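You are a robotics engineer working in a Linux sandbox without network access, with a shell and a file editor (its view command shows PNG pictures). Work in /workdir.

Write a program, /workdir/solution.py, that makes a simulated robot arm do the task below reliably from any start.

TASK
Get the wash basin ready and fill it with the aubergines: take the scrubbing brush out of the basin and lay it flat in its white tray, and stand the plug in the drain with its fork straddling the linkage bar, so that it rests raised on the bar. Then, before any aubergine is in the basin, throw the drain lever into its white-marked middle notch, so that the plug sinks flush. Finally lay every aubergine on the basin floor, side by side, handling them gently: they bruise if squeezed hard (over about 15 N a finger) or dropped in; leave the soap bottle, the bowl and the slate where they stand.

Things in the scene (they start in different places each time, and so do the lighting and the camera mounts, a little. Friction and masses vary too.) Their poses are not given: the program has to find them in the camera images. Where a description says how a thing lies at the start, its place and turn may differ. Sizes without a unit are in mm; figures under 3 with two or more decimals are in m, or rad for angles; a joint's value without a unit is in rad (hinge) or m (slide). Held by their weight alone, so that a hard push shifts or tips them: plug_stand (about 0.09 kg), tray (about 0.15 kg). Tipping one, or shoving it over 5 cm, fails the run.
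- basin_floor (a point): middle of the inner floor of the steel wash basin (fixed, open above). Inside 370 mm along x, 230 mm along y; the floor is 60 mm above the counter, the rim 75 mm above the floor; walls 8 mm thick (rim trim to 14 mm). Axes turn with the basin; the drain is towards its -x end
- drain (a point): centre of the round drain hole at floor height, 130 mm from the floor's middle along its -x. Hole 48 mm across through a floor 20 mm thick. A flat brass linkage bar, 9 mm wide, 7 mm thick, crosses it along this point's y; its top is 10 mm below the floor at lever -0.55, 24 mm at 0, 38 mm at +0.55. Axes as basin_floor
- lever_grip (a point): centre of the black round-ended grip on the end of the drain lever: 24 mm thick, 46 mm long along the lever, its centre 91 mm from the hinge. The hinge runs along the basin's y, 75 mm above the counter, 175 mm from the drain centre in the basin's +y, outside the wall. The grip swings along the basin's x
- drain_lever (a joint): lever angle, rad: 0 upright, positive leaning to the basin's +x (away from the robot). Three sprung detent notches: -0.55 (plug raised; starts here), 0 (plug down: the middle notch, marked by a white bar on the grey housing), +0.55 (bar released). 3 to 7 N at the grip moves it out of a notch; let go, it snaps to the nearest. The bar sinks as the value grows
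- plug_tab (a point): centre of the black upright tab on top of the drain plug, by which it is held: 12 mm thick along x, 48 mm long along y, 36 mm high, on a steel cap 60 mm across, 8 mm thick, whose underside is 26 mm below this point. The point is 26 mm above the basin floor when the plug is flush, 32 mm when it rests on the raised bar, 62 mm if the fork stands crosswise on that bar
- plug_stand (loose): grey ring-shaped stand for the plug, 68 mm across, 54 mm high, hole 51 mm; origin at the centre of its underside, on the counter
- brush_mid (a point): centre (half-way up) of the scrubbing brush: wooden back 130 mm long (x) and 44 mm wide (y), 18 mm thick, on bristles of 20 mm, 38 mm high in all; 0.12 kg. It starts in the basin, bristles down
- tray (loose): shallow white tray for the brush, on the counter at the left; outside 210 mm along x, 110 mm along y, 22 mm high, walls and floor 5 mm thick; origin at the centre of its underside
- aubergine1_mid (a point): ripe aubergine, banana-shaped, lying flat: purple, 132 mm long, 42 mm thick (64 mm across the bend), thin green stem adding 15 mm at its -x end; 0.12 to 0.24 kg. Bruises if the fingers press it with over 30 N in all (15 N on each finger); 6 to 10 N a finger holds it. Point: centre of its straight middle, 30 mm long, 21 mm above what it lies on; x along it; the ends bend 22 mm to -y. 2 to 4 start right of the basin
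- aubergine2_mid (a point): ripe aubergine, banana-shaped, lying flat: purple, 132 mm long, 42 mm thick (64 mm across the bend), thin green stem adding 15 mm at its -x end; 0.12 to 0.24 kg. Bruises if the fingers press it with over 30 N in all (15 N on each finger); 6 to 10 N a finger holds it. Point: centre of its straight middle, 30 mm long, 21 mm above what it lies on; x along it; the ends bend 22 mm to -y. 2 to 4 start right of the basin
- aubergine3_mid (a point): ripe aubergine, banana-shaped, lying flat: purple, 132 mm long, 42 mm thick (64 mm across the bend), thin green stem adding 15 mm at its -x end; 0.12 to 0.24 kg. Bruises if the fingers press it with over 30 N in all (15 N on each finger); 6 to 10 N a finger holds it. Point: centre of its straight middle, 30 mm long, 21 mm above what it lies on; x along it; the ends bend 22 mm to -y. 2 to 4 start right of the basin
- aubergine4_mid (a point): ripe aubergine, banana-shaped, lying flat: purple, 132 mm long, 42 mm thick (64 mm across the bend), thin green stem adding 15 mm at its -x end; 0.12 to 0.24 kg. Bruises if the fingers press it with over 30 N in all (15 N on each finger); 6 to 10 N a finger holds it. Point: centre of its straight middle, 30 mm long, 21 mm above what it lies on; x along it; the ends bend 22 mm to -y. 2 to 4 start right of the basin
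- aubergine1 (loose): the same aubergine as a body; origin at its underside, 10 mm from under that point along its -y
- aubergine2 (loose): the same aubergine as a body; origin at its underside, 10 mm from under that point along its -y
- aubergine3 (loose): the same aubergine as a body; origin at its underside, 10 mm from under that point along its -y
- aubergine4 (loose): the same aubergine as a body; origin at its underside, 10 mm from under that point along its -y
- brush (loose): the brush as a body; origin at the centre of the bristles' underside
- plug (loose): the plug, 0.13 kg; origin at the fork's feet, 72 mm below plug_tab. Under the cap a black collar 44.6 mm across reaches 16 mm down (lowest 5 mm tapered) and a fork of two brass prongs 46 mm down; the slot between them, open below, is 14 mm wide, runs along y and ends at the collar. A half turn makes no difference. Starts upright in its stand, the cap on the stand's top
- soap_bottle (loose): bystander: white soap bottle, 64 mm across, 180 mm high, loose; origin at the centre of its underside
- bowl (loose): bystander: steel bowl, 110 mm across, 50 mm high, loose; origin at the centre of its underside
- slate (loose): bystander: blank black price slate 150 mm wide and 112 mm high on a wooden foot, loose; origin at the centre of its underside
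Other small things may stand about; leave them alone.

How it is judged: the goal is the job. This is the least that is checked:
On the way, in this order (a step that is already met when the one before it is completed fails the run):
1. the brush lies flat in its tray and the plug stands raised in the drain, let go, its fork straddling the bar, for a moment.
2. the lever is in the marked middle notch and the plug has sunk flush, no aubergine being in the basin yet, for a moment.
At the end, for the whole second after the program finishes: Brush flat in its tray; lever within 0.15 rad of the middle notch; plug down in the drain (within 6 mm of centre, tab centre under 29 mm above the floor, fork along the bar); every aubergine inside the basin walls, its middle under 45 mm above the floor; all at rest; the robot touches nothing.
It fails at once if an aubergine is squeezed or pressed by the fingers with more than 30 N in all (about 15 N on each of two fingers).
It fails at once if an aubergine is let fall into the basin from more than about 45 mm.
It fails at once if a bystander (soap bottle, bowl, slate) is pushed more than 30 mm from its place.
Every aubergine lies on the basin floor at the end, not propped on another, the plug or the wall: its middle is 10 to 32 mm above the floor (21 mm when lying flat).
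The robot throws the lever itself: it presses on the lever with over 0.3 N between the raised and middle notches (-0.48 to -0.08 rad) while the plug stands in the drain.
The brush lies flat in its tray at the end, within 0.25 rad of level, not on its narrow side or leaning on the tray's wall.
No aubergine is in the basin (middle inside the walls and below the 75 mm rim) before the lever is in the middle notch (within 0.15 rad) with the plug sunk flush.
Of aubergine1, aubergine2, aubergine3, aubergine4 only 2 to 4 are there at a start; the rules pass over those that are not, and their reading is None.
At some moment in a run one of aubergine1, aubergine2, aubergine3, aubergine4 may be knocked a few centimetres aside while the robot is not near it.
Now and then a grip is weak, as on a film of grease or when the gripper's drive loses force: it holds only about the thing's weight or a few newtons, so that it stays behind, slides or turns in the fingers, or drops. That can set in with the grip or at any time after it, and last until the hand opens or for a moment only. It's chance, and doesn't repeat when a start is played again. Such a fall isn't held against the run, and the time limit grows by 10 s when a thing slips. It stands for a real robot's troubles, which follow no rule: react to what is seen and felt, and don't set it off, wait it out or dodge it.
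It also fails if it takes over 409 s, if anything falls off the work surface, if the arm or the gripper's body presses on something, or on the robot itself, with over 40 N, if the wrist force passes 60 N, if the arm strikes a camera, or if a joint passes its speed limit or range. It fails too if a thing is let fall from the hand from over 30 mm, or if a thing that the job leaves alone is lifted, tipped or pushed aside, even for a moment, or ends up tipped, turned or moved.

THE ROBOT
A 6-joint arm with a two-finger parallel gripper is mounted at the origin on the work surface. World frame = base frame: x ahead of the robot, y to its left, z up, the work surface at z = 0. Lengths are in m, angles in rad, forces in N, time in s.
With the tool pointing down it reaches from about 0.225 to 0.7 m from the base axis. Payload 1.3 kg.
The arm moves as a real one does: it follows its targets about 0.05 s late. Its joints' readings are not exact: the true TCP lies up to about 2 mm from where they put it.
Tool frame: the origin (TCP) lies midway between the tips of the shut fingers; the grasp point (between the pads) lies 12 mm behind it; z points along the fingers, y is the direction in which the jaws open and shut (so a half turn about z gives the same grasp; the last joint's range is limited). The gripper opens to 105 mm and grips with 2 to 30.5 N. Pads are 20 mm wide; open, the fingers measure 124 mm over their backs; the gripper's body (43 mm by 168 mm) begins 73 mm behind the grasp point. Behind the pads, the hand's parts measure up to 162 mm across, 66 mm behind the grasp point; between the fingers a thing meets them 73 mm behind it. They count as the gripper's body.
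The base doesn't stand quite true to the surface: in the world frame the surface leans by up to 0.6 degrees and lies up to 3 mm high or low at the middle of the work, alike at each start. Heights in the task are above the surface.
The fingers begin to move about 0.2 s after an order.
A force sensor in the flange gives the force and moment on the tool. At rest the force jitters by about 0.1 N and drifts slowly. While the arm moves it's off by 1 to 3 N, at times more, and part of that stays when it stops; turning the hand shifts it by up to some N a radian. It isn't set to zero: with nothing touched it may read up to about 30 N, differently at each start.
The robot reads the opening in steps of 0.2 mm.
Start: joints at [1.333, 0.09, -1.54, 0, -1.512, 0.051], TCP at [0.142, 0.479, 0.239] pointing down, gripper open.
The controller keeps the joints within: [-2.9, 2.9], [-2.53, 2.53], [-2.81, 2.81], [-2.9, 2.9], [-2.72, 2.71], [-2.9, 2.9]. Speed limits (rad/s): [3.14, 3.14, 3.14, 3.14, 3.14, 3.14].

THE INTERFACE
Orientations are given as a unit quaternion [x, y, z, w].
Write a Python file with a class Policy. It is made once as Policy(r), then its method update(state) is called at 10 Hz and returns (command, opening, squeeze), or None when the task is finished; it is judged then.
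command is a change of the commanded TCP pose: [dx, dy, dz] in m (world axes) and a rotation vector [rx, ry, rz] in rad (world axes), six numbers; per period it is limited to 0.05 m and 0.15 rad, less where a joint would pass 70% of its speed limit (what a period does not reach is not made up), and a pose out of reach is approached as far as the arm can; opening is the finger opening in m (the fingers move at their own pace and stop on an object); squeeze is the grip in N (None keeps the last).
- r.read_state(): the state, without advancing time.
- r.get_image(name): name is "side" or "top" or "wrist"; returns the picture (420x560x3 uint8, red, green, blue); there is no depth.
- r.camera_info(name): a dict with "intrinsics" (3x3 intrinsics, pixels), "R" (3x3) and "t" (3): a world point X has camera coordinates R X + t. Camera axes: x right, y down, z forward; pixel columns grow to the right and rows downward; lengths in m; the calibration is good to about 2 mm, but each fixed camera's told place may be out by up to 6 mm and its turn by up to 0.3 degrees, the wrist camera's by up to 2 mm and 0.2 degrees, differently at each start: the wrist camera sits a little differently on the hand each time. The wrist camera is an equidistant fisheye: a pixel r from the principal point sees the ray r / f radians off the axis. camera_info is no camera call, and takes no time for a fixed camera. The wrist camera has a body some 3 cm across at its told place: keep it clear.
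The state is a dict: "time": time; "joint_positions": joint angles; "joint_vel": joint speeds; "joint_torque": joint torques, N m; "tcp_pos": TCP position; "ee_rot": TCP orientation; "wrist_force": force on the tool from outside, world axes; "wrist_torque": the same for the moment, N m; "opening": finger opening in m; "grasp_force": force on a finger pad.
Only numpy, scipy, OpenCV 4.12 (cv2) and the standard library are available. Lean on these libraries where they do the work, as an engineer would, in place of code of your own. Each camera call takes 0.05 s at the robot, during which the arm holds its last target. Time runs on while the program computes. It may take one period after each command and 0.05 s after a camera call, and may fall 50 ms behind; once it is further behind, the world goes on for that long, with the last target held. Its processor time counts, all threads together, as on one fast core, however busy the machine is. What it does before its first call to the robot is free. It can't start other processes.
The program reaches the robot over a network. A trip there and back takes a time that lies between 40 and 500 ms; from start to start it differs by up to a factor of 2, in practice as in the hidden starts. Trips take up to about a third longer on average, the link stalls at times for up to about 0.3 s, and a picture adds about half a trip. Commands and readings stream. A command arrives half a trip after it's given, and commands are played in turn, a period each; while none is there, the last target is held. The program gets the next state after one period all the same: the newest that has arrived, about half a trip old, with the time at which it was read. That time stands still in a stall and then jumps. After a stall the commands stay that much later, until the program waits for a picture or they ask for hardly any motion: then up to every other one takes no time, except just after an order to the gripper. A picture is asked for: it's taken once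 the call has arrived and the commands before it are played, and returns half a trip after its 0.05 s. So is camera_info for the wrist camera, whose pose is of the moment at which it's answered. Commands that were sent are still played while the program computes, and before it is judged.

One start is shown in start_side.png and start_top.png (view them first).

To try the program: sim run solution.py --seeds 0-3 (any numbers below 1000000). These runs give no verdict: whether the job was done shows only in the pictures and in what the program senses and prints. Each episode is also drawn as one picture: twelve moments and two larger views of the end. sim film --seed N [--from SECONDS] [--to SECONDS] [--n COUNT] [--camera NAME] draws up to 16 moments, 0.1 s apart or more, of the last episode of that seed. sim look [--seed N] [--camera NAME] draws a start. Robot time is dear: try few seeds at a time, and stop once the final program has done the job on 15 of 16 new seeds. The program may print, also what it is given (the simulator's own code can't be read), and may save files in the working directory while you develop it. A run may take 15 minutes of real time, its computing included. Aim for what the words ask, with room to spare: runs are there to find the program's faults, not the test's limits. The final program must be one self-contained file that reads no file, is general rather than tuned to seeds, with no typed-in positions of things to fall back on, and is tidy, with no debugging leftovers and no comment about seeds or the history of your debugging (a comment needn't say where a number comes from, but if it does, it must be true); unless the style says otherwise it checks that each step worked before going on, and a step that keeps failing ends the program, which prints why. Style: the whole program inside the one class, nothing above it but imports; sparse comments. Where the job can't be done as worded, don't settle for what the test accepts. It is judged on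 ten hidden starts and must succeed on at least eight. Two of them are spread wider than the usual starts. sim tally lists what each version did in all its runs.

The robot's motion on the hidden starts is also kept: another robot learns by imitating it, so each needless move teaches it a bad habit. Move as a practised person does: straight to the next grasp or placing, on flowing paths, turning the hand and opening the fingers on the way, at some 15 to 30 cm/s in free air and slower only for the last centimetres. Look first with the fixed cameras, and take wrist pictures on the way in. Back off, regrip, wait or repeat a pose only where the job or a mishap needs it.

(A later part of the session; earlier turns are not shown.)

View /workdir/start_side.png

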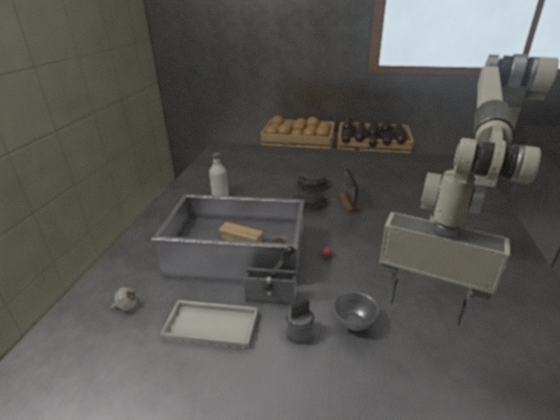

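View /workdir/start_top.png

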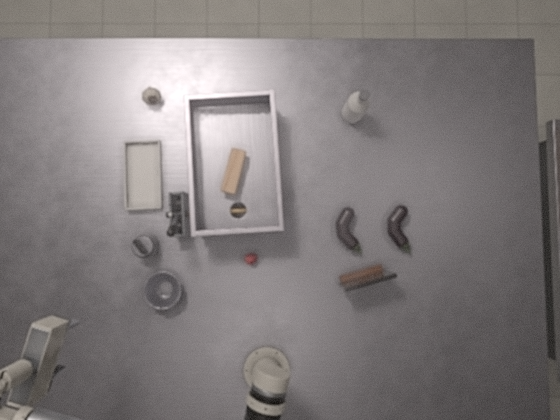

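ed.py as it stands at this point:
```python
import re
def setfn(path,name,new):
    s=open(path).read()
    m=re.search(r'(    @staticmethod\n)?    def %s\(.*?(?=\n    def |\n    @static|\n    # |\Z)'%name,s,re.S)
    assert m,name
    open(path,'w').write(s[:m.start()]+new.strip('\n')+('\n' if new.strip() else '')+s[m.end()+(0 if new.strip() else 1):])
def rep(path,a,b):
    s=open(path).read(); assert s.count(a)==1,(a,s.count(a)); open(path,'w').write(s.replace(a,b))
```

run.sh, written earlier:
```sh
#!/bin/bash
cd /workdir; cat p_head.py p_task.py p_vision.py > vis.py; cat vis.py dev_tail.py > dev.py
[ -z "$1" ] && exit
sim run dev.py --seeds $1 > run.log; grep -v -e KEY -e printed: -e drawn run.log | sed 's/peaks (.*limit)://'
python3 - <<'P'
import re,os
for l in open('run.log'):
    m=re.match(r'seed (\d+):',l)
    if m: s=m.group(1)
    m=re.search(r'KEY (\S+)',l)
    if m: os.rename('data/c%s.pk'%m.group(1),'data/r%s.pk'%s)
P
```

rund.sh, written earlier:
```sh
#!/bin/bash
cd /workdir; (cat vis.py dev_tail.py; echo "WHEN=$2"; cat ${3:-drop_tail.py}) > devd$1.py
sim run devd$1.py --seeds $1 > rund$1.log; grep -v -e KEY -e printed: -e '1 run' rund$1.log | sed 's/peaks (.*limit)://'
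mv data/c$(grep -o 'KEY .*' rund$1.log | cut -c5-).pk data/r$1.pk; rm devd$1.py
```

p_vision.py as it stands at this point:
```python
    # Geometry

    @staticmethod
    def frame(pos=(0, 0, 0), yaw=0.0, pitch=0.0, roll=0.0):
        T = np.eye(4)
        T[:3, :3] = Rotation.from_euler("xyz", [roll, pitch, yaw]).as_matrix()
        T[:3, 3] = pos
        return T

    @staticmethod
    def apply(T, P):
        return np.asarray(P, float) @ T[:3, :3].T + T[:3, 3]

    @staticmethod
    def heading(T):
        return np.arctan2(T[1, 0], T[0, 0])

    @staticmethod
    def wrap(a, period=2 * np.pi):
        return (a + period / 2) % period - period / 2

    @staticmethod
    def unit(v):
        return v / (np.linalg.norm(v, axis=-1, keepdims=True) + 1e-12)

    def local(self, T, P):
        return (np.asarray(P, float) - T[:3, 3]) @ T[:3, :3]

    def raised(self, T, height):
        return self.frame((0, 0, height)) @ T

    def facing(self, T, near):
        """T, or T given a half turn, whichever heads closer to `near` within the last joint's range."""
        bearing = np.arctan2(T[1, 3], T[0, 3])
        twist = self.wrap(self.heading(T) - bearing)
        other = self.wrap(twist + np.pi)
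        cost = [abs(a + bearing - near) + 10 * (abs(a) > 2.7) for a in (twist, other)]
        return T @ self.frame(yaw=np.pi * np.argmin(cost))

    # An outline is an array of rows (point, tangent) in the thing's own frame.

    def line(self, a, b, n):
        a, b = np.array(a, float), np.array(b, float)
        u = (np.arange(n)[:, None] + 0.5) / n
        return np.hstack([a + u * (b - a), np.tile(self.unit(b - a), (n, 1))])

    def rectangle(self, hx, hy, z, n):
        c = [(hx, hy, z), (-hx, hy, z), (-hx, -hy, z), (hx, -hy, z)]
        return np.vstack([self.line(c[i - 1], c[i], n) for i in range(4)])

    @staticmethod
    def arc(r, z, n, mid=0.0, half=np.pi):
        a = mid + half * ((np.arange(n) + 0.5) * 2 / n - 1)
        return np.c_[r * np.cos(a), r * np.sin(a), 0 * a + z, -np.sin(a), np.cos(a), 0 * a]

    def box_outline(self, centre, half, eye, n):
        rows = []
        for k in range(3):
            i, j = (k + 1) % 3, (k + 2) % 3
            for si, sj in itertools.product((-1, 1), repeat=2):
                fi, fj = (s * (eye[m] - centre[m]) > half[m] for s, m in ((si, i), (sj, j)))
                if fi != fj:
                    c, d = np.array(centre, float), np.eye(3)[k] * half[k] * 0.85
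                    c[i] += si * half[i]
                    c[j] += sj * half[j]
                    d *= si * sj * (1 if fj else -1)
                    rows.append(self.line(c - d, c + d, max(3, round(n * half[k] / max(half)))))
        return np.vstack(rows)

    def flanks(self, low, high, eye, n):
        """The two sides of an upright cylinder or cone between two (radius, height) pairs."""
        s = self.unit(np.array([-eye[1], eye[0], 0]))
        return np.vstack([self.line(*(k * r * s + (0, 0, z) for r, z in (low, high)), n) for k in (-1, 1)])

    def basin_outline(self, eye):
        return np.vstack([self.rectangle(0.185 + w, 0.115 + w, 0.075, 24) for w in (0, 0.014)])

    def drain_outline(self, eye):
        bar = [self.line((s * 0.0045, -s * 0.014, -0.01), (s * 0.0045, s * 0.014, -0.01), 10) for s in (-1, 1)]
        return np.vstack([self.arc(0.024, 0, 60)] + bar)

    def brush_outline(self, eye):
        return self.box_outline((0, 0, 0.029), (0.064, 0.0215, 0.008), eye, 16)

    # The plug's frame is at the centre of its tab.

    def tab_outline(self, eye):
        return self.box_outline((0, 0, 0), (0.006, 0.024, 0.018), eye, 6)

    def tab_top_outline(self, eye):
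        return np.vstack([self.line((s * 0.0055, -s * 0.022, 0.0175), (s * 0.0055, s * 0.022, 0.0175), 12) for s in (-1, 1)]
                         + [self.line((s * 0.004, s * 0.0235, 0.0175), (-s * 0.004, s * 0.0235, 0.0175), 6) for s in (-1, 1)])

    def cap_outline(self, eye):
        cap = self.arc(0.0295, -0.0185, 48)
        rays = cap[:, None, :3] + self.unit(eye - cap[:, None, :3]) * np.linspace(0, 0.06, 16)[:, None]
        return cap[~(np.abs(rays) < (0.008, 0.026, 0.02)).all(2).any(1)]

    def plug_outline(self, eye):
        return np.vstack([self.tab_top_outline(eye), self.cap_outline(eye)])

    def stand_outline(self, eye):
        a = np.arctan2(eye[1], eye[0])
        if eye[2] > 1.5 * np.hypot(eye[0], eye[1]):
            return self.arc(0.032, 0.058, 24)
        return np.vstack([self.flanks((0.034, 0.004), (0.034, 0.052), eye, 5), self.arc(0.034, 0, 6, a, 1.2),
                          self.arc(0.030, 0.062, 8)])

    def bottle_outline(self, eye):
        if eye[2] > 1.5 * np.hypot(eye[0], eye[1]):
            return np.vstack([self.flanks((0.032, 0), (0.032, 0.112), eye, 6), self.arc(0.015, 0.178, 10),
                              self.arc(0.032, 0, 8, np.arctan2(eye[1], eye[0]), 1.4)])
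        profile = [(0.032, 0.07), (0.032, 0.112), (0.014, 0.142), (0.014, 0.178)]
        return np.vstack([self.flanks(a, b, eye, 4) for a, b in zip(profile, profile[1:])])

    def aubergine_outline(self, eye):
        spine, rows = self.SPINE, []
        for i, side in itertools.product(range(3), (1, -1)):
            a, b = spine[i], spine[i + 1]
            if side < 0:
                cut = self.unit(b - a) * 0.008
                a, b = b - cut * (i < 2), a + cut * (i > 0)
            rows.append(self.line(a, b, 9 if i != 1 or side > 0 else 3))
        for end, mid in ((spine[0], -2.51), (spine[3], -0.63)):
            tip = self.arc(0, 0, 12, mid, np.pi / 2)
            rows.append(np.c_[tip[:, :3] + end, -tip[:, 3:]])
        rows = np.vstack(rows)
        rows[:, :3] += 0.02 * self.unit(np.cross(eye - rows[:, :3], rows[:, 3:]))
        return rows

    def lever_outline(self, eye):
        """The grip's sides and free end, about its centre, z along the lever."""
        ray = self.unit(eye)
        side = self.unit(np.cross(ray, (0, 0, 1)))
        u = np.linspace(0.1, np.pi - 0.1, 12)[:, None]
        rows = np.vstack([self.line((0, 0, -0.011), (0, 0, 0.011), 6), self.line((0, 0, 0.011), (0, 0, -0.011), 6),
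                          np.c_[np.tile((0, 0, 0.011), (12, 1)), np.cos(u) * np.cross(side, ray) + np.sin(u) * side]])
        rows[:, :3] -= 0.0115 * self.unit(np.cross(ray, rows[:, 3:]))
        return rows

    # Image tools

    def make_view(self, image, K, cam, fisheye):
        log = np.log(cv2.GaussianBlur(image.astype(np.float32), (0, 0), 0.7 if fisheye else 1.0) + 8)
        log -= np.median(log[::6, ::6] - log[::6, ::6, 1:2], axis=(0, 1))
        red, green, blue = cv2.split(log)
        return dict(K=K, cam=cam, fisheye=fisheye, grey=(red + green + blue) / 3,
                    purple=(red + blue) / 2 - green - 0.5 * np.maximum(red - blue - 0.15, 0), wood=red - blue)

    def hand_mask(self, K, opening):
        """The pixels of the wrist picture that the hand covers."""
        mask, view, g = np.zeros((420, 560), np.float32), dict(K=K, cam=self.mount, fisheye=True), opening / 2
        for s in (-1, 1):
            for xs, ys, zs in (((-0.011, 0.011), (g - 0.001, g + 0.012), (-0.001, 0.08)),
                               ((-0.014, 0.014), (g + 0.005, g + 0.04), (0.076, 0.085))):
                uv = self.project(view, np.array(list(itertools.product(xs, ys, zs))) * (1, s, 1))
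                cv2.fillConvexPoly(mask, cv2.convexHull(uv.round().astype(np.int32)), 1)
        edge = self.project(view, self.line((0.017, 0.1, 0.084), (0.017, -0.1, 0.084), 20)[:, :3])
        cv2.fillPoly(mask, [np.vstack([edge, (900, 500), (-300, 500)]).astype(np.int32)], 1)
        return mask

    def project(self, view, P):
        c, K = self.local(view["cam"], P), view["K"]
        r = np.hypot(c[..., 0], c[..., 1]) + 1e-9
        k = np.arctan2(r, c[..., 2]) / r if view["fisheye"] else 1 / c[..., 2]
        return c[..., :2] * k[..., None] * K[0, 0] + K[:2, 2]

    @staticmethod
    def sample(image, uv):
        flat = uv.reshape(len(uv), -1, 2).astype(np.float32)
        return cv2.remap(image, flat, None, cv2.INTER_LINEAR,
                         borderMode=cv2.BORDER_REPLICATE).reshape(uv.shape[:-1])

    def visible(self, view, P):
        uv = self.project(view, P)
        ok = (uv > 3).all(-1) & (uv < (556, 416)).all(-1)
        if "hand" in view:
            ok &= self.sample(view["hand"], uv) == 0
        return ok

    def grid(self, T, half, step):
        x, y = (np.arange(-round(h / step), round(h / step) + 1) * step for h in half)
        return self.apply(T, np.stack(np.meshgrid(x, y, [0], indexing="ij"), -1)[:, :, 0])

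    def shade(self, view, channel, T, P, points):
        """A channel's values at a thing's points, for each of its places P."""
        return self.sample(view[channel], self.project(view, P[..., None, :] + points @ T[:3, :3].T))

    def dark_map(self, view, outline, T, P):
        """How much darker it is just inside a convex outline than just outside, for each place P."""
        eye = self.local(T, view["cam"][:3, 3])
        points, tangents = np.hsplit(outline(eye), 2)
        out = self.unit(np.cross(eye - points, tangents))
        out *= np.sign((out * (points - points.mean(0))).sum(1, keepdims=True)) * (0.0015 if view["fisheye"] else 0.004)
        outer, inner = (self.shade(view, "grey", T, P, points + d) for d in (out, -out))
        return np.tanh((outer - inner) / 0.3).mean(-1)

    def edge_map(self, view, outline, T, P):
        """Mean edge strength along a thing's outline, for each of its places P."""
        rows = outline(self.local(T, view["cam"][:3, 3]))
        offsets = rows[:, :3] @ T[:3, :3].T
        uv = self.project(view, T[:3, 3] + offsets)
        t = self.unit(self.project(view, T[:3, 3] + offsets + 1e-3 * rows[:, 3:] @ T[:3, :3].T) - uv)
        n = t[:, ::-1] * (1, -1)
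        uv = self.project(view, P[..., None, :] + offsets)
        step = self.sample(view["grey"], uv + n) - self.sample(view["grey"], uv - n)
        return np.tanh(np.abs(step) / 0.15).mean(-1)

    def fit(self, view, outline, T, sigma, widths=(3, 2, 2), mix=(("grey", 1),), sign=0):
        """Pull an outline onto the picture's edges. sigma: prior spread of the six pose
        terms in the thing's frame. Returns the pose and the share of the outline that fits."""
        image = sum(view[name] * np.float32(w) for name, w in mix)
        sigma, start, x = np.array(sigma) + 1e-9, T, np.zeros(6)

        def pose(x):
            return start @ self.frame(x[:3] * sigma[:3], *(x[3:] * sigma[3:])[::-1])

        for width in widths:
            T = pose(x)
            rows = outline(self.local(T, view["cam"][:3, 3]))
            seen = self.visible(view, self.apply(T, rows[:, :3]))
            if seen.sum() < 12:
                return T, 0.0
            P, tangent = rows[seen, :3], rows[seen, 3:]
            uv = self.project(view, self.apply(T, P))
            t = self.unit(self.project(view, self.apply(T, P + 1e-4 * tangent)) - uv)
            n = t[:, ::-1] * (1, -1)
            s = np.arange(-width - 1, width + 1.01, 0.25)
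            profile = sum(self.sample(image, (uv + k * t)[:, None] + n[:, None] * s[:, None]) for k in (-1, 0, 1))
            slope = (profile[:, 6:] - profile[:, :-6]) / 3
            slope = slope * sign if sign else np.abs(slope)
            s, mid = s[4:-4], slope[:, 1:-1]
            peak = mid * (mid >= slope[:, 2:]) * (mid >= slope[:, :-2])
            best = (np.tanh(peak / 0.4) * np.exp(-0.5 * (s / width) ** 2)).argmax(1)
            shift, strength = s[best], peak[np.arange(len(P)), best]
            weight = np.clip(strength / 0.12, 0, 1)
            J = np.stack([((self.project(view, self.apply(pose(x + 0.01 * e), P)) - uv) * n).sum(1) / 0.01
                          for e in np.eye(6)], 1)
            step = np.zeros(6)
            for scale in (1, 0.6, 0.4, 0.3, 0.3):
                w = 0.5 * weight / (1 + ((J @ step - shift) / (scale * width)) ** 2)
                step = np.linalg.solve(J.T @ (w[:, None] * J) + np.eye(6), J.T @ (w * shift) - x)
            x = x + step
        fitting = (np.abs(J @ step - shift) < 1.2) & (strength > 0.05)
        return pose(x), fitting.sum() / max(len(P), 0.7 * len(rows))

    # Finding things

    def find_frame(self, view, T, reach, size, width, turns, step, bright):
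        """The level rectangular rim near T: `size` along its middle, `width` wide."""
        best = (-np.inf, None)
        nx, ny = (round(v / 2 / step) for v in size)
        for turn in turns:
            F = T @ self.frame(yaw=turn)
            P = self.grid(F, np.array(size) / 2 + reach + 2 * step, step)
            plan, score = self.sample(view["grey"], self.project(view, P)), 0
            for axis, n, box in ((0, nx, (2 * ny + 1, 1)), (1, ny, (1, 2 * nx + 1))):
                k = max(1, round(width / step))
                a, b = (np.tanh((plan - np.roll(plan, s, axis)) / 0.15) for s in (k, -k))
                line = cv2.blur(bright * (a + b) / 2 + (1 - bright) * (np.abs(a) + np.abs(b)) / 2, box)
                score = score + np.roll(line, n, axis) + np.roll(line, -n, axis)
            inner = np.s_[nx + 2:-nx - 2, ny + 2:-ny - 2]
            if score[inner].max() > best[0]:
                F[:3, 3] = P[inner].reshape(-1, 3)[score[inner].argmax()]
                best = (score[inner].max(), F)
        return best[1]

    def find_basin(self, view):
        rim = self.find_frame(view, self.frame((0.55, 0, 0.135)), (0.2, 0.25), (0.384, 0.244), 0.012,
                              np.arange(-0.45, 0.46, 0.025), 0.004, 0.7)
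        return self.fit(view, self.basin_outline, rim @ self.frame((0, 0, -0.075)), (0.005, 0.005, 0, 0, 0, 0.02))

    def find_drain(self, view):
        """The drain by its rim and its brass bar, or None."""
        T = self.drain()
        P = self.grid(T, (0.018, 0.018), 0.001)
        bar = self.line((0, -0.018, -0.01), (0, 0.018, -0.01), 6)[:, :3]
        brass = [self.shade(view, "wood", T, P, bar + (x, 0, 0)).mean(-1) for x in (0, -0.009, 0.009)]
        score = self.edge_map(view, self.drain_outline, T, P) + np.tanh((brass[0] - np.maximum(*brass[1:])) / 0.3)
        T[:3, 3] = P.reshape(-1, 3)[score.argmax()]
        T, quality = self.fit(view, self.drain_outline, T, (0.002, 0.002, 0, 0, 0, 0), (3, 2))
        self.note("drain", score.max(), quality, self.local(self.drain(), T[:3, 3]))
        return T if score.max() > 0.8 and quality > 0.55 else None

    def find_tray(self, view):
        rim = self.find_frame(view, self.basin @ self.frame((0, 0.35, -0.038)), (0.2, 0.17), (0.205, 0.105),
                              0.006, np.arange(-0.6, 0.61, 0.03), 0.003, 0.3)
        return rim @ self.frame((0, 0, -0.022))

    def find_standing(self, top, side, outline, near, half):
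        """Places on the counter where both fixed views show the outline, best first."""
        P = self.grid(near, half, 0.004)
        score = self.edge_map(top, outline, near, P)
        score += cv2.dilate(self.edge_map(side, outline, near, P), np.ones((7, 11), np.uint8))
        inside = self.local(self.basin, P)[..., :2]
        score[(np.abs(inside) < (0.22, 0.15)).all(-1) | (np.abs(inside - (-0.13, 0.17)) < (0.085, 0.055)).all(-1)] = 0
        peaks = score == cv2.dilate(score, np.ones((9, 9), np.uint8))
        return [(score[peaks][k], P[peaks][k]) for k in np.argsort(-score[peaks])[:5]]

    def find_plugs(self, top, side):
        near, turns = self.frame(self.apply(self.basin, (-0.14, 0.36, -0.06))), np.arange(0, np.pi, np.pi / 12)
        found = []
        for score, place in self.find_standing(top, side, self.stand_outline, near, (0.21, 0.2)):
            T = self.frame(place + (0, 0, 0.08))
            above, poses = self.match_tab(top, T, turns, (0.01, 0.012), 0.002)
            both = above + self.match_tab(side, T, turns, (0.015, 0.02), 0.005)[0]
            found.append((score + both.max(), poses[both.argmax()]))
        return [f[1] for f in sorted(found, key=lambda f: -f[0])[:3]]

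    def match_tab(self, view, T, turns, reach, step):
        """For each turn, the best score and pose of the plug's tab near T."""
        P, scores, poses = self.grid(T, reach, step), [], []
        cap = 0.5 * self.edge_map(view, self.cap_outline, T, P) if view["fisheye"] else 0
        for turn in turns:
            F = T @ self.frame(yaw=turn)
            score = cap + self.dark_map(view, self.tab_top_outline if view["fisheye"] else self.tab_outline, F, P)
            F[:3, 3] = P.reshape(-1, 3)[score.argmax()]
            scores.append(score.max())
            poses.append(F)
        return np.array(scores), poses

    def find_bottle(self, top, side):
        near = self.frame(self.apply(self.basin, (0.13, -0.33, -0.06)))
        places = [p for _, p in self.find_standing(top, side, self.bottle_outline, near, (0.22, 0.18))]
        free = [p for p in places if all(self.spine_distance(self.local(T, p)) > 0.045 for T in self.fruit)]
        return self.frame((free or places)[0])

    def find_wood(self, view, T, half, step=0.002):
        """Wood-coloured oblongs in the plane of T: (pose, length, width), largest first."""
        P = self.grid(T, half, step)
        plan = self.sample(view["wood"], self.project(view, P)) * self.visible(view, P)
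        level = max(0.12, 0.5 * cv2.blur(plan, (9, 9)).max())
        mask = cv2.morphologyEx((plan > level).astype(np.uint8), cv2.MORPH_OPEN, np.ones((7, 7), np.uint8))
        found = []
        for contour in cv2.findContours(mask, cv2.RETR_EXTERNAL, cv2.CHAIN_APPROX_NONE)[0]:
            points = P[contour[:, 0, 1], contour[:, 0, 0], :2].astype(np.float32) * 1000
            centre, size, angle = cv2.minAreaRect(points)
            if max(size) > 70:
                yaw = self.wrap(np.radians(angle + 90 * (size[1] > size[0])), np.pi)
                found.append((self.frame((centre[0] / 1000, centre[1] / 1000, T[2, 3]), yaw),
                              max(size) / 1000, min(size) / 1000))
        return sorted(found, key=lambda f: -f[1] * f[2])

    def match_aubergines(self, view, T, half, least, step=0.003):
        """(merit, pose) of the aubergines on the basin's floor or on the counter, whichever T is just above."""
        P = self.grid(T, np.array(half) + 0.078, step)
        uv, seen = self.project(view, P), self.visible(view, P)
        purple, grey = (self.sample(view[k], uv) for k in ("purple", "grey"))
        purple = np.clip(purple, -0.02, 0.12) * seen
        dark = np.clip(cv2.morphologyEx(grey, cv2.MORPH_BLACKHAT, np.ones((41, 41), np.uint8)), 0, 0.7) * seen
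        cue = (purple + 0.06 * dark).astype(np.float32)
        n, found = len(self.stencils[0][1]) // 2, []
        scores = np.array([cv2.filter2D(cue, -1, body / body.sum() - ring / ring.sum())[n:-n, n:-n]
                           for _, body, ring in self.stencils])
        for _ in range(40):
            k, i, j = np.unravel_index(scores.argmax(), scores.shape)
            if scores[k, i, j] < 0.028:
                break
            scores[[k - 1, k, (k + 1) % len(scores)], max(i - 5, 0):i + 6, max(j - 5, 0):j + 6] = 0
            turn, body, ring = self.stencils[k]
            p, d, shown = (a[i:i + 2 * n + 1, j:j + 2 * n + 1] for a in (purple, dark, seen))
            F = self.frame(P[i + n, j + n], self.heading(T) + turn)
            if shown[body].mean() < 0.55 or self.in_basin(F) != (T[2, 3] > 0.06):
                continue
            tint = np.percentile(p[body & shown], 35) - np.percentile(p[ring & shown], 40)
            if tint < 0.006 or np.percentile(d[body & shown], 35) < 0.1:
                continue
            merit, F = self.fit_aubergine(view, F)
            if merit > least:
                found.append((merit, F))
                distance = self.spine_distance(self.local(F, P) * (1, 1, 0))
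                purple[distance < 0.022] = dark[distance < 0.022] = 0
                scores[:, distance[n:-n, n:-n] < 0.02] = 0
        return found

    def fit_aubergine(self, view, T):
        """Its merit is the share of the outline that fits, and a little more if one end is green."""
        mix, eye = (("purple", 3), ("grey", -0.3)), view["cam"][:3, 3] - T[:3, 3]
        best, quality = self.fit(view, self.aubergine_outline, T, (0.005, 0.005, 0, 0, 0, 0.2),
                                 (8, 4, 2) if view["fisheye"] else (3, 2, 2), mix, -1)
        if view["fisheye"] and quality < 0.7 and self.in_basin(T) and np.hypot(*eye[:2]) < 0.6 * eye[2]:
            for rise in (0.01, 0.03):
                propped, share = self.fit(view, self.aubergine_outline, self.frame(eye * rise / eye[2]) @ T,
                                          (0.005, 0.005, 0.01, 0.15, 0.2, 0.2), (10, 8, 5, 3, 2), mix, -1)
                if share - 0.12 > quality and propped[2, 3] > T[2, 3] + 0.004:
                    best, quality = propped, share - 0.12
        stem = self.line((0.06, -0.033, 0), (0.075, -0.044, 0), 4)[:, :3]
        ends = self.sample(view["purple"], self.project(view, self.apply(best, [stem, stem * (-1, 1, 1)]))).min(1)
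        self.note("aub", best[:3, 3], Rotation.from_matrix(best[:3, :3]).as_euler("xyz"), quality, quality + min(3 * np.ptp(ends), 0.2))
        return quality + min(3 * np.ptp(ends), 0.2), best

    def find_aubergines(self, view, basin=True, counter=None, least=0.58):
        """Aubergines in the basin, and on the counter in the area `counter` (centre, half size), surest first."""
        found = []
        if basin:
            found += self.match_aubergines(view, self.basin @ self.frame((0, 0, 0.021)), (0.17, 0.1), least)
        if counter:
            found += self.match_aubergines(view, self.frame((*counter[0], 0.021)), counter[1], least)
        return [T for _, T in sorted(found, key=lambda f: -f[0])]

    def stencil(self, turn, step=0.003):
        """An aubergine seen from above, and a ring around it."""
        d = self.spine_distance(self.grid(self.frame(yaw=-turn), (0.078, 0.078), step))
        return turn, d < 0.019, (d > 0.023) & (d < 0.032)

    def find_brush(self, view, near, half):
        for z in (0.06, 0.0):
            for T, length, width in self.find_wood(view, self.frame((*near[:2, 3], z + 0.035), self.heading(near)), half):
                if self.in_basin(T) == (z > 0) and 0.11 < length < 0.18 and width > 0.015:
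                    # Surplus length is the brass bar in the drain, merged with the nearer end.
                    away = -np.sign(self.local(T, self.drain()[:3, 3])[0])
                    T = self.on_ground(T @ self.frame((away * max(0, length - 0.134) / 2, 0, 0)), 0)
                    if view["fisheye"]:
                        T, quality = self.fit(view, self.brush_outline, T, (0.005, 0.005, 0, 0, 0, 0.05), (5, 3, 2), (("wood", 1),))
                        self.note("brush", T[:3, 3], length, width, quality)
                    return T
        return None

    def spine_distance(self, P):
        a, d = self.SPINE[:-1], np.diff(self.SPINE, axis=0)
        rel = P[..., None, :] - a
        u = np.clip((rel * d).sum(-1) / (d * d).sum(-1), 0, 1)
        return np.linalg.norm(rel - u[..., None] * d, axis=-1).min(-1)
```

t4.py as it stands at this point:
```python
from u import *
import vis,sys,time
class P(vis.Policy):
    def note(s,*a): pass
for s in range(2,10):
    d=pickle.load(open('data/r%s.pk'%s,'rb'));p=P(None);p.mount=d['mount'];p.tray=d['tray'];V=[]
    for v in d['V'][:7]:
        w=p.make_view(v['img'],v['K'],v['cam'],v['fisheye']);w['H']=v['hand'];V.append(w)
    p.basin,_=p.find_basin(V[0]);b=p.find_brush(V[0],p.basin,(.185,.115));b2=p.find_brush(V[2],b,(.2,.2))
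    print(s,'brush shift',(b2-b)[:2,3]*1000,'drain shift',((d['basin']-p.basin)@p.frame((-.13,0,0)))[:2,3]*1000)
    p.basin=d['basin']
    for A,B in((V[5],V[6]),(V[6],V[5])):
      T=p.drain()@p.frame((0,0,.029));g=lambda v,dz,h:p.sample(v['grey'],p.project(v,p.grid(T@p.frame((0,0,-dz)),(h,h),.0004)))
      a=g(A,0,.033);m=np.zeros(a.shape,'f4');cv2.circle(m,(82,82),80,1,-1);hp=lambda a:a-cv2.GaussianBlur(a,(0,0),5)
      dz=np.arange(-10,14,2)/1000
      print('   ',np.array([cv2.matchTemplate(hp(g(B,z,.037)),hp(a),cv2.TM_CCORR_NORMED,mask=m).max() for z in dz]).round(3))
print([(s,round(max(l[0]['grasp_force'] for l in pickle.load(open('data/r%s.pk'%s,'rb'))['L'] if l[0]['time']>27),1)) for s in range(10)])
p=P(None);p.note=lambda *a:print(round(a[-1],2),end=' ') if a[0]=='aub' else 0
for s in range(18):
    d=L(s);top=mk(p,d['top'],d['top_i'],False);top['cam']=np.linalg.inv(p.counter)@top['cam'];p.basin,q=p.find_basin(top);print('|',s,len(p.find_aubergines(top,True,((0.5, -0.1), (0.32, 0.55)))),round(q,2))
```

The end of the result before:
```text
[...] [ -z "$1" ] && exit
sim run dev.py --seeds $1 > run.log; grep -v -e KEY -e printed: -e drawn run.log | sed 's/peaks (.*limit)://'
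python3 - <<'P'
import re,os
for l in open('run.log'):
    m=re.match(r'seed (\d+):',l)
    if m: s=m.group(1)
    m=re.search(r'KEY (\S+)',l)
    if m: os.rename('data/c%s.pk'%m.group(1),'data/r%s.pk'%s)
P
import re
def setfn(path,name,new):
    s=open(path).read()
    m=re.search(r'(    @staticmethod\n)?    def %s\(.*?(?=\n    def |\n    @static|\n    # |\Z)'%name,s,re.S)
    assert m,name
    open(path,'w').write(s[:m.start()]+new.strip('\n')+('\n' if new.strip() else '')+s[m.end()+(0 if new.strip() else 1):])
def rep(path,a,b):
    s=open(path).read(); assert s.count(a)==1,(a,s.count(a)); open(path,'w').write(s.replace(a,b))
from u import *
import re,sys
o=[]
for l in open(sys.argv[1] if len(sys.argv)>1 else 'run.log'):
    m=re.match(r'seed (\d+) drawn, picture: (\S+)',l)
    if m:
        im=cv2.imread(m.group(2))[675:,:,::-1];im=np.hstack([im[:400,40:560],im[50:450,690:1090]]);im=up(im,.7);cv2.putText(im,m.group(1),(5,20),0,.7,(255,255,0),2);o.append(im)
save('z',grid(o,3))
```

```bash
cd /workdir && sed -n '/def throw_lever/,/def above/p' p_task.py; cat dev_tail.py drop2.py rund.sh t6.py t7.py
```

```text
    def throw_lever(self):
        if self.lever:
            stroke = [self.astride_lever(a, 0.018) for a in np.linspace(1, 0.07, 5) * self.lever]
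            yield from self.travel(self.astride_lever(self.lever, 0.007), self.scene(lever=False), 0.025, 0.06)
            yield from self.follow(self.path([self.pose] + stroke, [0.005] * 6), speed=0.1)
            self.lever, self.lift = 0.0, 0.005
        view = yield from self.look(self.over_drain(-0.02, 0.125, 0.155), 0.07, lever=False)
        if self.lever_score(view, 0) < 0.55:
            view = yield from self.look(self.over_drain(0, 0.19, 0.155), 0.1)
            self.lever = max(self.NOTCHES, key=lambda angle: self.lever_score(view, angle))
            raise self.Mishap("the lever was not seen in the middle notch")
        self.note("sunk", self.sinking(self.view, view), self.lever_score(view, 0))
        if self.sinking(self.view, view) < 0.003:
            yield from self.travel(self.over_drain(0, 0, 0.045), self.scene(plug=False), 0.02, 0.0,
                                   creep=0.015, touch=True)
            self.lift = 0.01
            raise self.Mishap("the plug had not sunk and was pressed down")
        self.plug = self.raised(self.drain(), 0.026)

    def lever_score(self, view, angle):
        T = self.lever_frame(angle)
        return self.dark_map(view, self.lever_outline, T, self.grid(self.frame(T[:3, 3]), (0.005, 0.005), 0.001)).max()

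    # The aubergines

    def lay_aubergine(self):
        """Lay one aubergine; True once all are seen to lie in the basin."""
        target = self.next_fruit()
        if target is None:
            return (yield from self.check_basin())
        over_basin = self.in_basin(target, 0.04)
        height = 0.18 if over_basin or target is self.dropped else 0.11
        hover = self.above(self.facing(target, -0.6), height, 0.01) @ self.frame((-0.02, 0, 0))
        view = yield from self.look(hover, 0.064)
        seen = self.find_aubergines(view, over_basin, (target[:2, 3], (height, height + 0.05)))
        self.refresh_fruit(seen)
        waiting = [T for T in seen if self.offset(T, target) < height + 0.02
                   and (not self.is_laid(T) or (target is self.dropped and self.is_stray(T)))]
        if waiting:
            yield from self.move_aubergine(min(waiting, key=lambda T: self.offset(T, target) - 5 * T[2, 3]))
        elif any(T is target for T in self.fruit):
            self.doubtful.append(target)
            yield from self.search_fruit()
            raise self.Mishap("the aubergine is not where it was expected")
        return False

    def move_aubergine(self, fruit):
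        scene = self.scene(without=fruit)
        level = np.linalg.inv(fruit) @ self.facing(self.frame(fruit[:3, 3], self.heading(fruit)), self.heading(self.pose))
        grips = [level @ self.tilted(pitch, roll, 0.011 - 0.016 * abs(roll)) for pitch, roll in self.tilts(0.12, 0.12)]
        grip, opening = self.choose_grip(fruit, grips, (0.064, 0.054), scene)
        glance = not self.in_basin(fruit) and any(map(self.in_basin, self.fruit))
        top = yield from self.pick(fruit @ grip, opening, scene, 9, (0.037, 0.056), glance)
        self.fruit = [T for T in self.fruit if T is not fruit]
        self.load, self.lift = self.balls(grip, self.aubergine_balls()), 0.025
        try:
            for last_try in (False, True):
                if top:
                    self.refresh_fruit(self.find_aubergines(top), trust=0.007)
                scene = self.scene()
                slot = self.find_slot(grip, scene)
                if (yield from self.set_down(slot @ grip, scene)) or last_try:
                    break
                print("The aubergine met something above the floor.")
                top = yield from self.overview()
        except self.Mishap:
            self.dropped = self.on_ground(self.lost_at @ np.linalg.inv(grip), 0.021)
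            self.fruit.append(self.dropped)
            raise
        self.note("laid", self.hand[:3, 3] - (slot @ grip)[:3, 3], self.touched, self.local(self.basin, slot[:3, 3]))
        yield from self.let_go(0.054)
        self.fruit.append(self.on_ground(slot, 0.021))

    def check_basin(self):
        middle = np.mean([self.local(self.basin, T[:3, 3])[0] for T in self.fruit] or 0)
        view = yield from self.look(self.basin @ self.frame((middle, 0.05, 0.13), -np.pi / 2), 0.08)
        self.fruit = self.find_aubergines(view)[:self.count]
        if len(self.fruit) < self.count:
            yield from self.search_fruit()
        if len(self.fruit) < self.count:
            raise self.Mishap("an aubergine is missing")
        return self.next_fruit() is None

    def search_fruit(self):
        top = yield from self.overview()
        self.fruit = self.find_aubergines(top, True, ((0.5, -0.1), (0.32, 0.55)), 0.5)[:self.count]

    def next_fruit(self):
        def cost(T):
            doubts = sum(self.offset(T, G) < 0.02 for G in self.doubtful)
            return np.linalg.norm(T[:2, 3] - self.pose[:2, 3]) - 10 * T[2, 3] + 2 * doubts

        return min((T for T in self.fruit if T is self.dropped or not self.is_laid(T)), key=cost, default=None)

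    def refresh_fruit(self, found, trust=0.0):
        """New sightings replace the aubergines remembered nearest to them, unless within `trust` of one."""
        fresh = [next((G for G in self.fruit if self.offset(T, G) < trust), T) for T in found]
        moved = [T for T in fresh if all(self.offset(T, G) > 0.03 for G in self.fruit)]
        unseen = [T for T in self.fruit if all(self.offset(T, G) > 0.03 for G in fresh)]
        unseen.sort(key=lambda T: (T is self.dropped, -min([self.offset(T, G) for G in moved], default=0)))
        self.fruit = (fresh + unseen)[:self.count - (self.load is not None)]

    def offset(self, F, G):
        a, b = self.apply(F, self.SPINE)[:, :2], self.apply(G, self.SPINE)[:, :2]
        return min(np.linalg.norm(a - c, axis=1).mean() for c in (b, b[::-1]))

    def is_laid(self, T):
        """Whether an aubergine lies on the basin's floor, resting on nothing else."""
        spine = self.apply(T, self.aubergine_balls()[:7, :3])
        x, y, z = self.local(self.basin, spine).T
        return bool(np.abs(x).max() < 0.169 and np.abs(y).max() < 0.099 and z.mean() < 0.029
                    and np.hypot(x + 0.13, y).min() > 0.043
                    and all(self.spine_distance(self.local(G, spine)).min() > 0.033
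                            for G in self.fruit if G is not T and G[2, 3] < T[2, 3] + 0.008))

    def is_stray(self, T):
        """Whether a fallen aubergine lies out of the row and can be picked up again."""
        y = self.local(self.basin, T[:3, 3])[1]
        askew = abs(self.wrap(self.heading(T) - self.heading(self.basin) + np.pi / 2)) > 0.4 or abs(y) > 0.025
        room = self.clearance([self.raised(T, -0.011)], 0.054, self.scene(without=T), None)[0]
        return askew and room > 0

    def find_slot(self, grip, scene):
        """The free place nearest the plug: in the row across the basin if there is one, else any."""
        wanted = 0.005 if self.count > 3 else 0.009
        row = [(x, 0, -np.pi / 2) for x in np.arange(-0.068, 0.155, 0.003)]
        anywhere = itertools.product(np.arange(-0.11, 0.151, 0.02), np.arange(-0.075, 0.076, 0.025),
                                     np.array([-2, 0, 2, -1, 1]) * np.pi / 4)
        for places in (row, anywhere):
            slots = [self.basin @ self.frame((x, y, 0.0225), yaw) for x, y, yaw in places]
            hands = np.array([s @ grip for s in slots])
            twist = self.wrap(np.arctan2(hands[:, 1, 0], hands[:, 0, 0]) - np.arctan2(hands[:, 1, 3], hands[:, 0, 3]))
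            gaps = np.where(np.abs(twist) < 2.7, self.clearance(hands, 0.054, scene, self.load), -1)
            if gaps.max() > 0.002:
                return slots[np.minimum(gaps, wanted).argmax()]
        raise self.Failure("there is no room for another aubergine")

    # Handling

    def in_basin(self, T, margin=0.0):
        return bool((np.abs(self.local(self.basin, T[:3, 3])[:2]) - margin < (0.185, 0.115)).all())

    def on_ground(self, T, height):
        in_tray = (np.abs(self.local(self.tray, T[:3, 3])[:2]) < (0.1, 0.05)).all()
        ground = 0.06 if self.in_basin(T) else 0.005 * in_tray
        return self.frame((T[0, 3], T[1, 3], ground + height), self.heading(T))

    def above(self, T, z, short):

import pickle as _pk, time as _tm, os as _os, traceback as _tb
_Base = Policy
class Policy(_Base):
    def __init__(s, r):
        s.L=[]; s.V=[]; s.N=[]; s.F=[]
        super().__init__(r)
    def note(s,*a):
        np.set_printoptions(precision=4,suppress=True,linewidth=200)
        s.N.append('%.1f '%s.state['time']+' '.join(x if isinstance(x,str) else str(np.round(np.array(x,float),4)) for x in a))
    def make_view(s,image,K,cam,fisheye):
        v=super().make_view(image,K,cam,fisheye); v['id']=len(s.V); s.V.append(dict(img=image,K=K,cam=cam.copy(),fisheye=fisheye,t=s.state['time'],hand=s.hand,opening=s.state['opening'])); return v
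    def fit(s,view,outline,T,*a,**k):
        R,q=super().fit(view,outline,T,*a,**k)
        s.F.append((view['id'],outline.__name__,T,R,q)); return R,q
    def update(s,st):
        t=_tm.process_time()
        try: c=super().update(st)
        except Exception: print(_tb.format_exc()); c=None
        s.L.append((st,getattr(s,'pose',None),s.opening,_tm.process_time()-t))
        if c is None:
            key='%d_%d'%(_tm.time_ns(),_os.getpid())
            _pk.dump(dict(L=s.L,V=s.V,N=s.N,F=s.F,mount=s.mount,basin=s.basin,tray=s.tray,bottle=s.bottle,fruit=s.fruit),open('/workdir/data/c%s.pk'%key,'wb')); print('KEY',key)
        return c
_B2=Policy
class Policy(_B2):
    k=0;n=0;was=None;op=0
    def update(s,st):
        c=super().update(st)
        if c is None: return c
        if s.least_width is not None and s.was is None: s.n+=1; s.k=0
        s.was=s.least_width; s.k+=1
        if s.least_width is not None and WHEN.get(s.n)==s.k: s.op=3; print('forced drop',st['time'],s.local(s.basin,s.pose[:3,3]).round(3))
        if s.op: s.op-=1; return c[0],.075,c[2]
        return c
#!/bin/bash
cd /workdir; (cat vis.py dev_tail.py; echo "WHEN=$2"; cat ${3:-drop_tail.py}) > devd$1.py
sim run devd$1.py --seeds $1 > rund$1.log; grep -v -e KEY -e printed: -e '1 run' rund$1.log | sed 's/peaks (.*limit)://'
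mv data/c$(grep -o 'KEY .*' rund$1.log | cut -c5-).pk data/r$1.pk; rm devd$1.py
from u import *
import vis,sys,time,glob
p=vis.Policy(None);N=[];p.note=lambda *a:N.append(round(float(a[-1]),2)) if a[0]=='aub' else 0
for s in range(2,22):
    d=pickle.load(open('data/r%s.pk'%s,'rb'));p.mount=d['mount'];o=[];B=d['basin']
    for i,v in enumerate(d['V']):
        w=p.make_view(v['img'],v['K'],v['cam'],v['fisheye']);N.clear();t=time.process_time()
        if i==0: p.basin,_=p.find_basin(w);r=p.find_aubergines(w,False,p.right_side(),.45);p.basin=B
        elif i<7 or (v['fisheye'] and i<len(d['V'])-1): continue
        else:
            if v['fisheye']: w['hand']=p.hand_mask(v['K'],v['opening'])
            r=p.find_aubergines(w)
        o.append('%d%s%.2f'%(len(r),N,time.process_time()-t))
    print(s,*o)
from u import *
import vis,sys,time,glob
p=vis.Policy(None);p.note=lambda *a:0;cases=[];rng=np.random.default_rng(0)
for fn in sorted(glob.glob('data/r*.pk')):
    d=pickle.load(open(fn,'rb'));p.mount=d['mount'];got=[]
    for k,n,T,R,q in d['F']:
        v=d['V'][k]
        if n[:3]=='aub' and v['fisheye'] and q>.5 and abs(R[2,2]-1)<1e-3 and np.linalg.norm(R[:2,3]-v['hand'][:2,3])<.13 and not any(k==a and np.linalg.norm(b-R[:3,3])<.03 for a,b in got):
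            got.append((k,R[:3,3]));w=p.make_view(v['img'],v['K'],v['cam'],True);w['hand']=p.hand_mask(v['K'],v['opening'])
            cases.append((w,R,R@p.frame((rng.uniform(-.008,.008),rng.uniform(-.003,.003),0),rng.uniform(-.2,.2))))
print(len(cases));base=p.aubergine_outline
for name,mix,wd,sc in [('cur',(3,-.3),(8,4,2),0),('it',(3,-.3),(10,8,5,3,2),0),('g6',(3,-.6),(10,8,5,3,2),0),('p6',(6,-.3),(10,8,5,3,2),0),('p2',(2,-.4),(10,8,5,3,2),0),('it12',(3,-.3),(14,10,7,4,3,2),0)]:
    Q=[];E=[];t=time.time()
    for w,R,T in cases:
        F,q=p.fit(w,base,T,(.005,.005,0,0,0,.2),wd,(('purple',mix[0]),('grey',mix[1])),-1);Q.append(q);E.append(p.offset(F,R))
    print(name,np.percentile(Q,[0,2,10,50]),np.percentile(E,[50,90,98,100])*1000,(time.time()-t)/len(cases))
import re
src=open('vis.py').read()
for r in('0.0192','0.0196','0.0204'):
    g={};exec(src.replace('+= 0.02 * self.unit','+= %s * self.unit'%r),g);o=g['Policy'](None).aubergine_outline
    print(r,np.percentile([p.fit(w,o,T,(.005,.005,0,0,0,.2),(10,8,5,3,2),(('purple',3),('grey',-.3)),-1)[1] for w,R,T in cases],[0,2,10,50]))
```

```bash
cd /workdir && python3 - <<'P'
from ed import *
setfn('p_vision.py','fit_aubergine','''
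    def fit_aubergine(self, view, T):
        """Its merit is the share of the outline that fits; from afar, a little more if one end is green."""
        mix, eye = (("purple", 3), ("grey", -0.3)), view["cam"][:3, 3] - T[:3, 3]
        widths = (10, 8, 5, 3, 2) if view["fisheye"] else (3, 2, 2)
        best, merit = self.fit(view, self.aubergine_outline, T, (0.005, 0.005, 0, 0, 0, 0.2), widths, mix, -1)
        if not view["fisheye"]:
            stem = self.line((0.06, -0.033, 0), (0.075, -0.044, 0), 4)[:, :3]
            ends = self.sample(view["purple"], self.project(view, self.apply(best, [stem, stem * (-1, 1, 1)])))
            merit += min(3 * np.ptp(ends.min(1)), 0.2)
        elif merit < 0.7 and self.in_basin(T) and np.hypot(*eye[:2]) < 0.6 * eye[2]:
            for rise in (0.01, 0.03):
                propped, share = self.fit(view, self.aubergine_outline, self.frame(eye * rise / eye[2]) @ T,
                                          (0.005, 0.005, 0.01, 0.15, 0.2, 0.2), widths, mix, -1)
                if share - 0.12 > merit and propped[2, 3] > T[2, 3] + 0.004:
                    best, merit = propped, share - 0.12
        self.note("aub", best[:3, 3], Rotation.from_matrix(best[:3, :3]).as_euler("xyz"), merit)
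        return merit, best
''')
rep('p_vision.py','+= 0.02 * self.unit','+= 0.0196 * self.unit')
rep('p_vision.py','counter=None, least=0.58','counter=None, least=0.5')
rep('p_task.py','self.find_aubergines(top), trust','self.find_aubergines(top, least=0.58), trust')
rep('p_task.py','(0.32, 0.55)), 0.5)','(0.32, 0.55)))')
P
./run.sh; sed -i 's/p.right_side()/((0.5,p.basin[1,3]-.4),(.3,.29))/; s/r=p.find_aubergines(w)$/r=p.find_aubergines(w,least=.5 if v["fisheye"] else .58)/; s/range(2,22)/range(2,27)/' t6.py; python3 t6.py
```

```text
2 3[1.09, 1.12, 1.1]0.26 1[1.06]0.04 2[1.09, 1.06]0.05 3[0.92, 0.96, 0.9]0.07
3 2[1.07, 1.06]0.23 1[1.09, 0.25, 0.28, 0.38]0.05 2[0.82, 0.85, 0.08]0.06
4 4[1.02, 1.01, 1.06, 1.1]0.26 1[1.02]0.04 2[1.06, 1.03]0.05 3[1.07, 0.95, 0.99]0.06 4[0.92, 0.96, 0.92, 0.94, 0.12]0.11
5 2[1.03, 1.09]0.22 1[1.09, 0.38, 0.39, 0.43, 0.37, 0.26]0.06 2[1.07, 1.07, 0.36, 0.39, 0.44, 0.24, 0.33]0.06 2[1.09, 1.09, 0.32, 0.41, 0.3, 0.37, 0.22]0.06 2[1.09, 1.07, 0.34, 0.32, 0.34, 0.24, 0.39, 0.35]0.07 2[1.09, 0.98, 0.32, 0.37, 0.31, 0.39, 0.37]0.07 2[0.22, 0.45, 0.38, 0.47, 0.1, 0.14, 0.19, 0.24, 0.26, 0.35, 0.41, 0.28, 0.22, 0.1, 0.38, 0.15, 0.46, 0.2, 0.09, 0.24, 0.29, 0.29, 0.22, 0.38, 0.14, 0.18, 0.04, 0.23, 0.31, 0.1, 0.14, 0.28, 0.79, 0.95]0.24
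6 2[0.99, 0.98]0.22 1[1.1]0.04 2[0.69, 0.76, 0.16]0.07
7 4[1.06, 1.06, 1.1, 1.09]0.27 1[1.09]0.04 2[1.09, 0.87]0.05 3[1.07, 0.92, 0.87]0.06 4[0.96, 0.92, 0.93, 0.89]0.08
8 3[1.02, 0.8, 0.81]0.24 1[1.06]0.04 1[1.07]0.04 2[1.09, 1.03]0.05 3[0.82, 0.88, 0.89]0.07
9 2[1.07, 1.03]0.22 1[1.06]0.04 1[1.09]0.04 2[0.76, 0.88]0.06
10 4[0.96, 0.98, 1.1, 0.99]0.27 1[1.05]0.04 2[0.92, 1.05]0.05 3[1.07, 1.05, 0.94]0.06 4[0.82, 0.85, 0.78, 0.72]0.09
11 4[0.96, 0.94, 0.82, 0.92]0.28
12 3[0.96, 0.93, 0.89]0.26 1[1.05]0.05 2[1.1, 1.12]0.06 3[0.88, 0.86, 0.92]0.08
13 3[1.01, 1.1, 1.05, 0.27, 0.33]0.27 1[1.02]0.04 2[1.09, 1.01]0.05 3[0.82, 0.88, 0.89]0.07
14 4[1.1, 0.91, 0.92, 0.95]0.28 1[0.96, 0.29]0.05 2[1.1, 0.94, 0.2]0.06 3[1.06, 1.09, 1.09, 0.2]0.07 4[0.88, 0.99, 0.86, 0.9]0.08
15 2[1.08, 0.95]0.22 1[1.06]0.04 2[0.93, 0.81]0.06
16 3[0.82, 0.99, 0.66]0.26 1[1.06]0.04 2[1.07, 1.07]0.06 3[0.94, 0.86, 0.83]0.07
17 4[1.13, 1.14, 1.1, 1.07]0.28 1[1.09]0.04 2[0.39, 0.85, 0.76]0.06 3[1.06, 0.98, 0.95]0.06 3[1.07, 0.96, 0.91]0.06 4[0.89, 0.97, 0.92, 0.9]0.09
18 2[0.98, 1.07]0.25 1[1.01]0.04 2[0.69, 0.67]0.09
19 3[0.99, 0.76, 1.05]0.26 1[1.1]0.04 2[1.07, 1.09]0.05 3[1.0, 0.88, 0.83]0.07
20 3[1.1, 0.92, 0.86]0.26 1[0.98]0.04 1[0.99]0.04 2[1.09, 1.12]0.05 3[0.85, 0.86, 0.71]0.07
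21 2[1.09, 1.03]0.19
22 4[1.01, 0.96, 0.99, 0.96]0.24 0[]0.03 1[1.09]0.04 2[1.1, 1.03]0.05 3[1.06, 1.07, 1.09]0.06 4[0.71, 0.79, 0.74, 0.86]0.08
23 4[1.02, 1.06, 0.87, 0.95]0.24 1[1.1, 0.29, 0.23, 0.29, 0.29]0.06 1[1.02, 0.33, 0.29, 0.19, 0.29]0.06 2[1.1, 1.03, 0.36, 0.27, 0.23, 0.29]0.06 2[1.06, 1.01, 0.35, 0.28, 0.22, 0.28]0.06 3[1.07, 1.03, 1.06, 0.34, 0.25, 0.29]0.07 4[0.74, 0.92, 0.88, 0.99, 0.1]0.09
24 4[0.99, 1.01, 1.03, 0.97]0.25 1[1.03]0.04 2[1.05, 1.01]0.05 3[1.07, 1.07, 1.02]0.06 4[0.89, 0.72, 0.9, 0.75]0.08
25 2[1.05, 1.12]0.19 1[1.05, 0.32, 0.27, 0.4, 0.3]0.05 2[0.81, 0.88, 0.28, 0.16]0.08
26 3[1.09, 1.09, 1.13]0.21 1[1.1]0.04 2[1.09, 1.05]0.05 3[0.9, 0.93, 0.92]0.07
```

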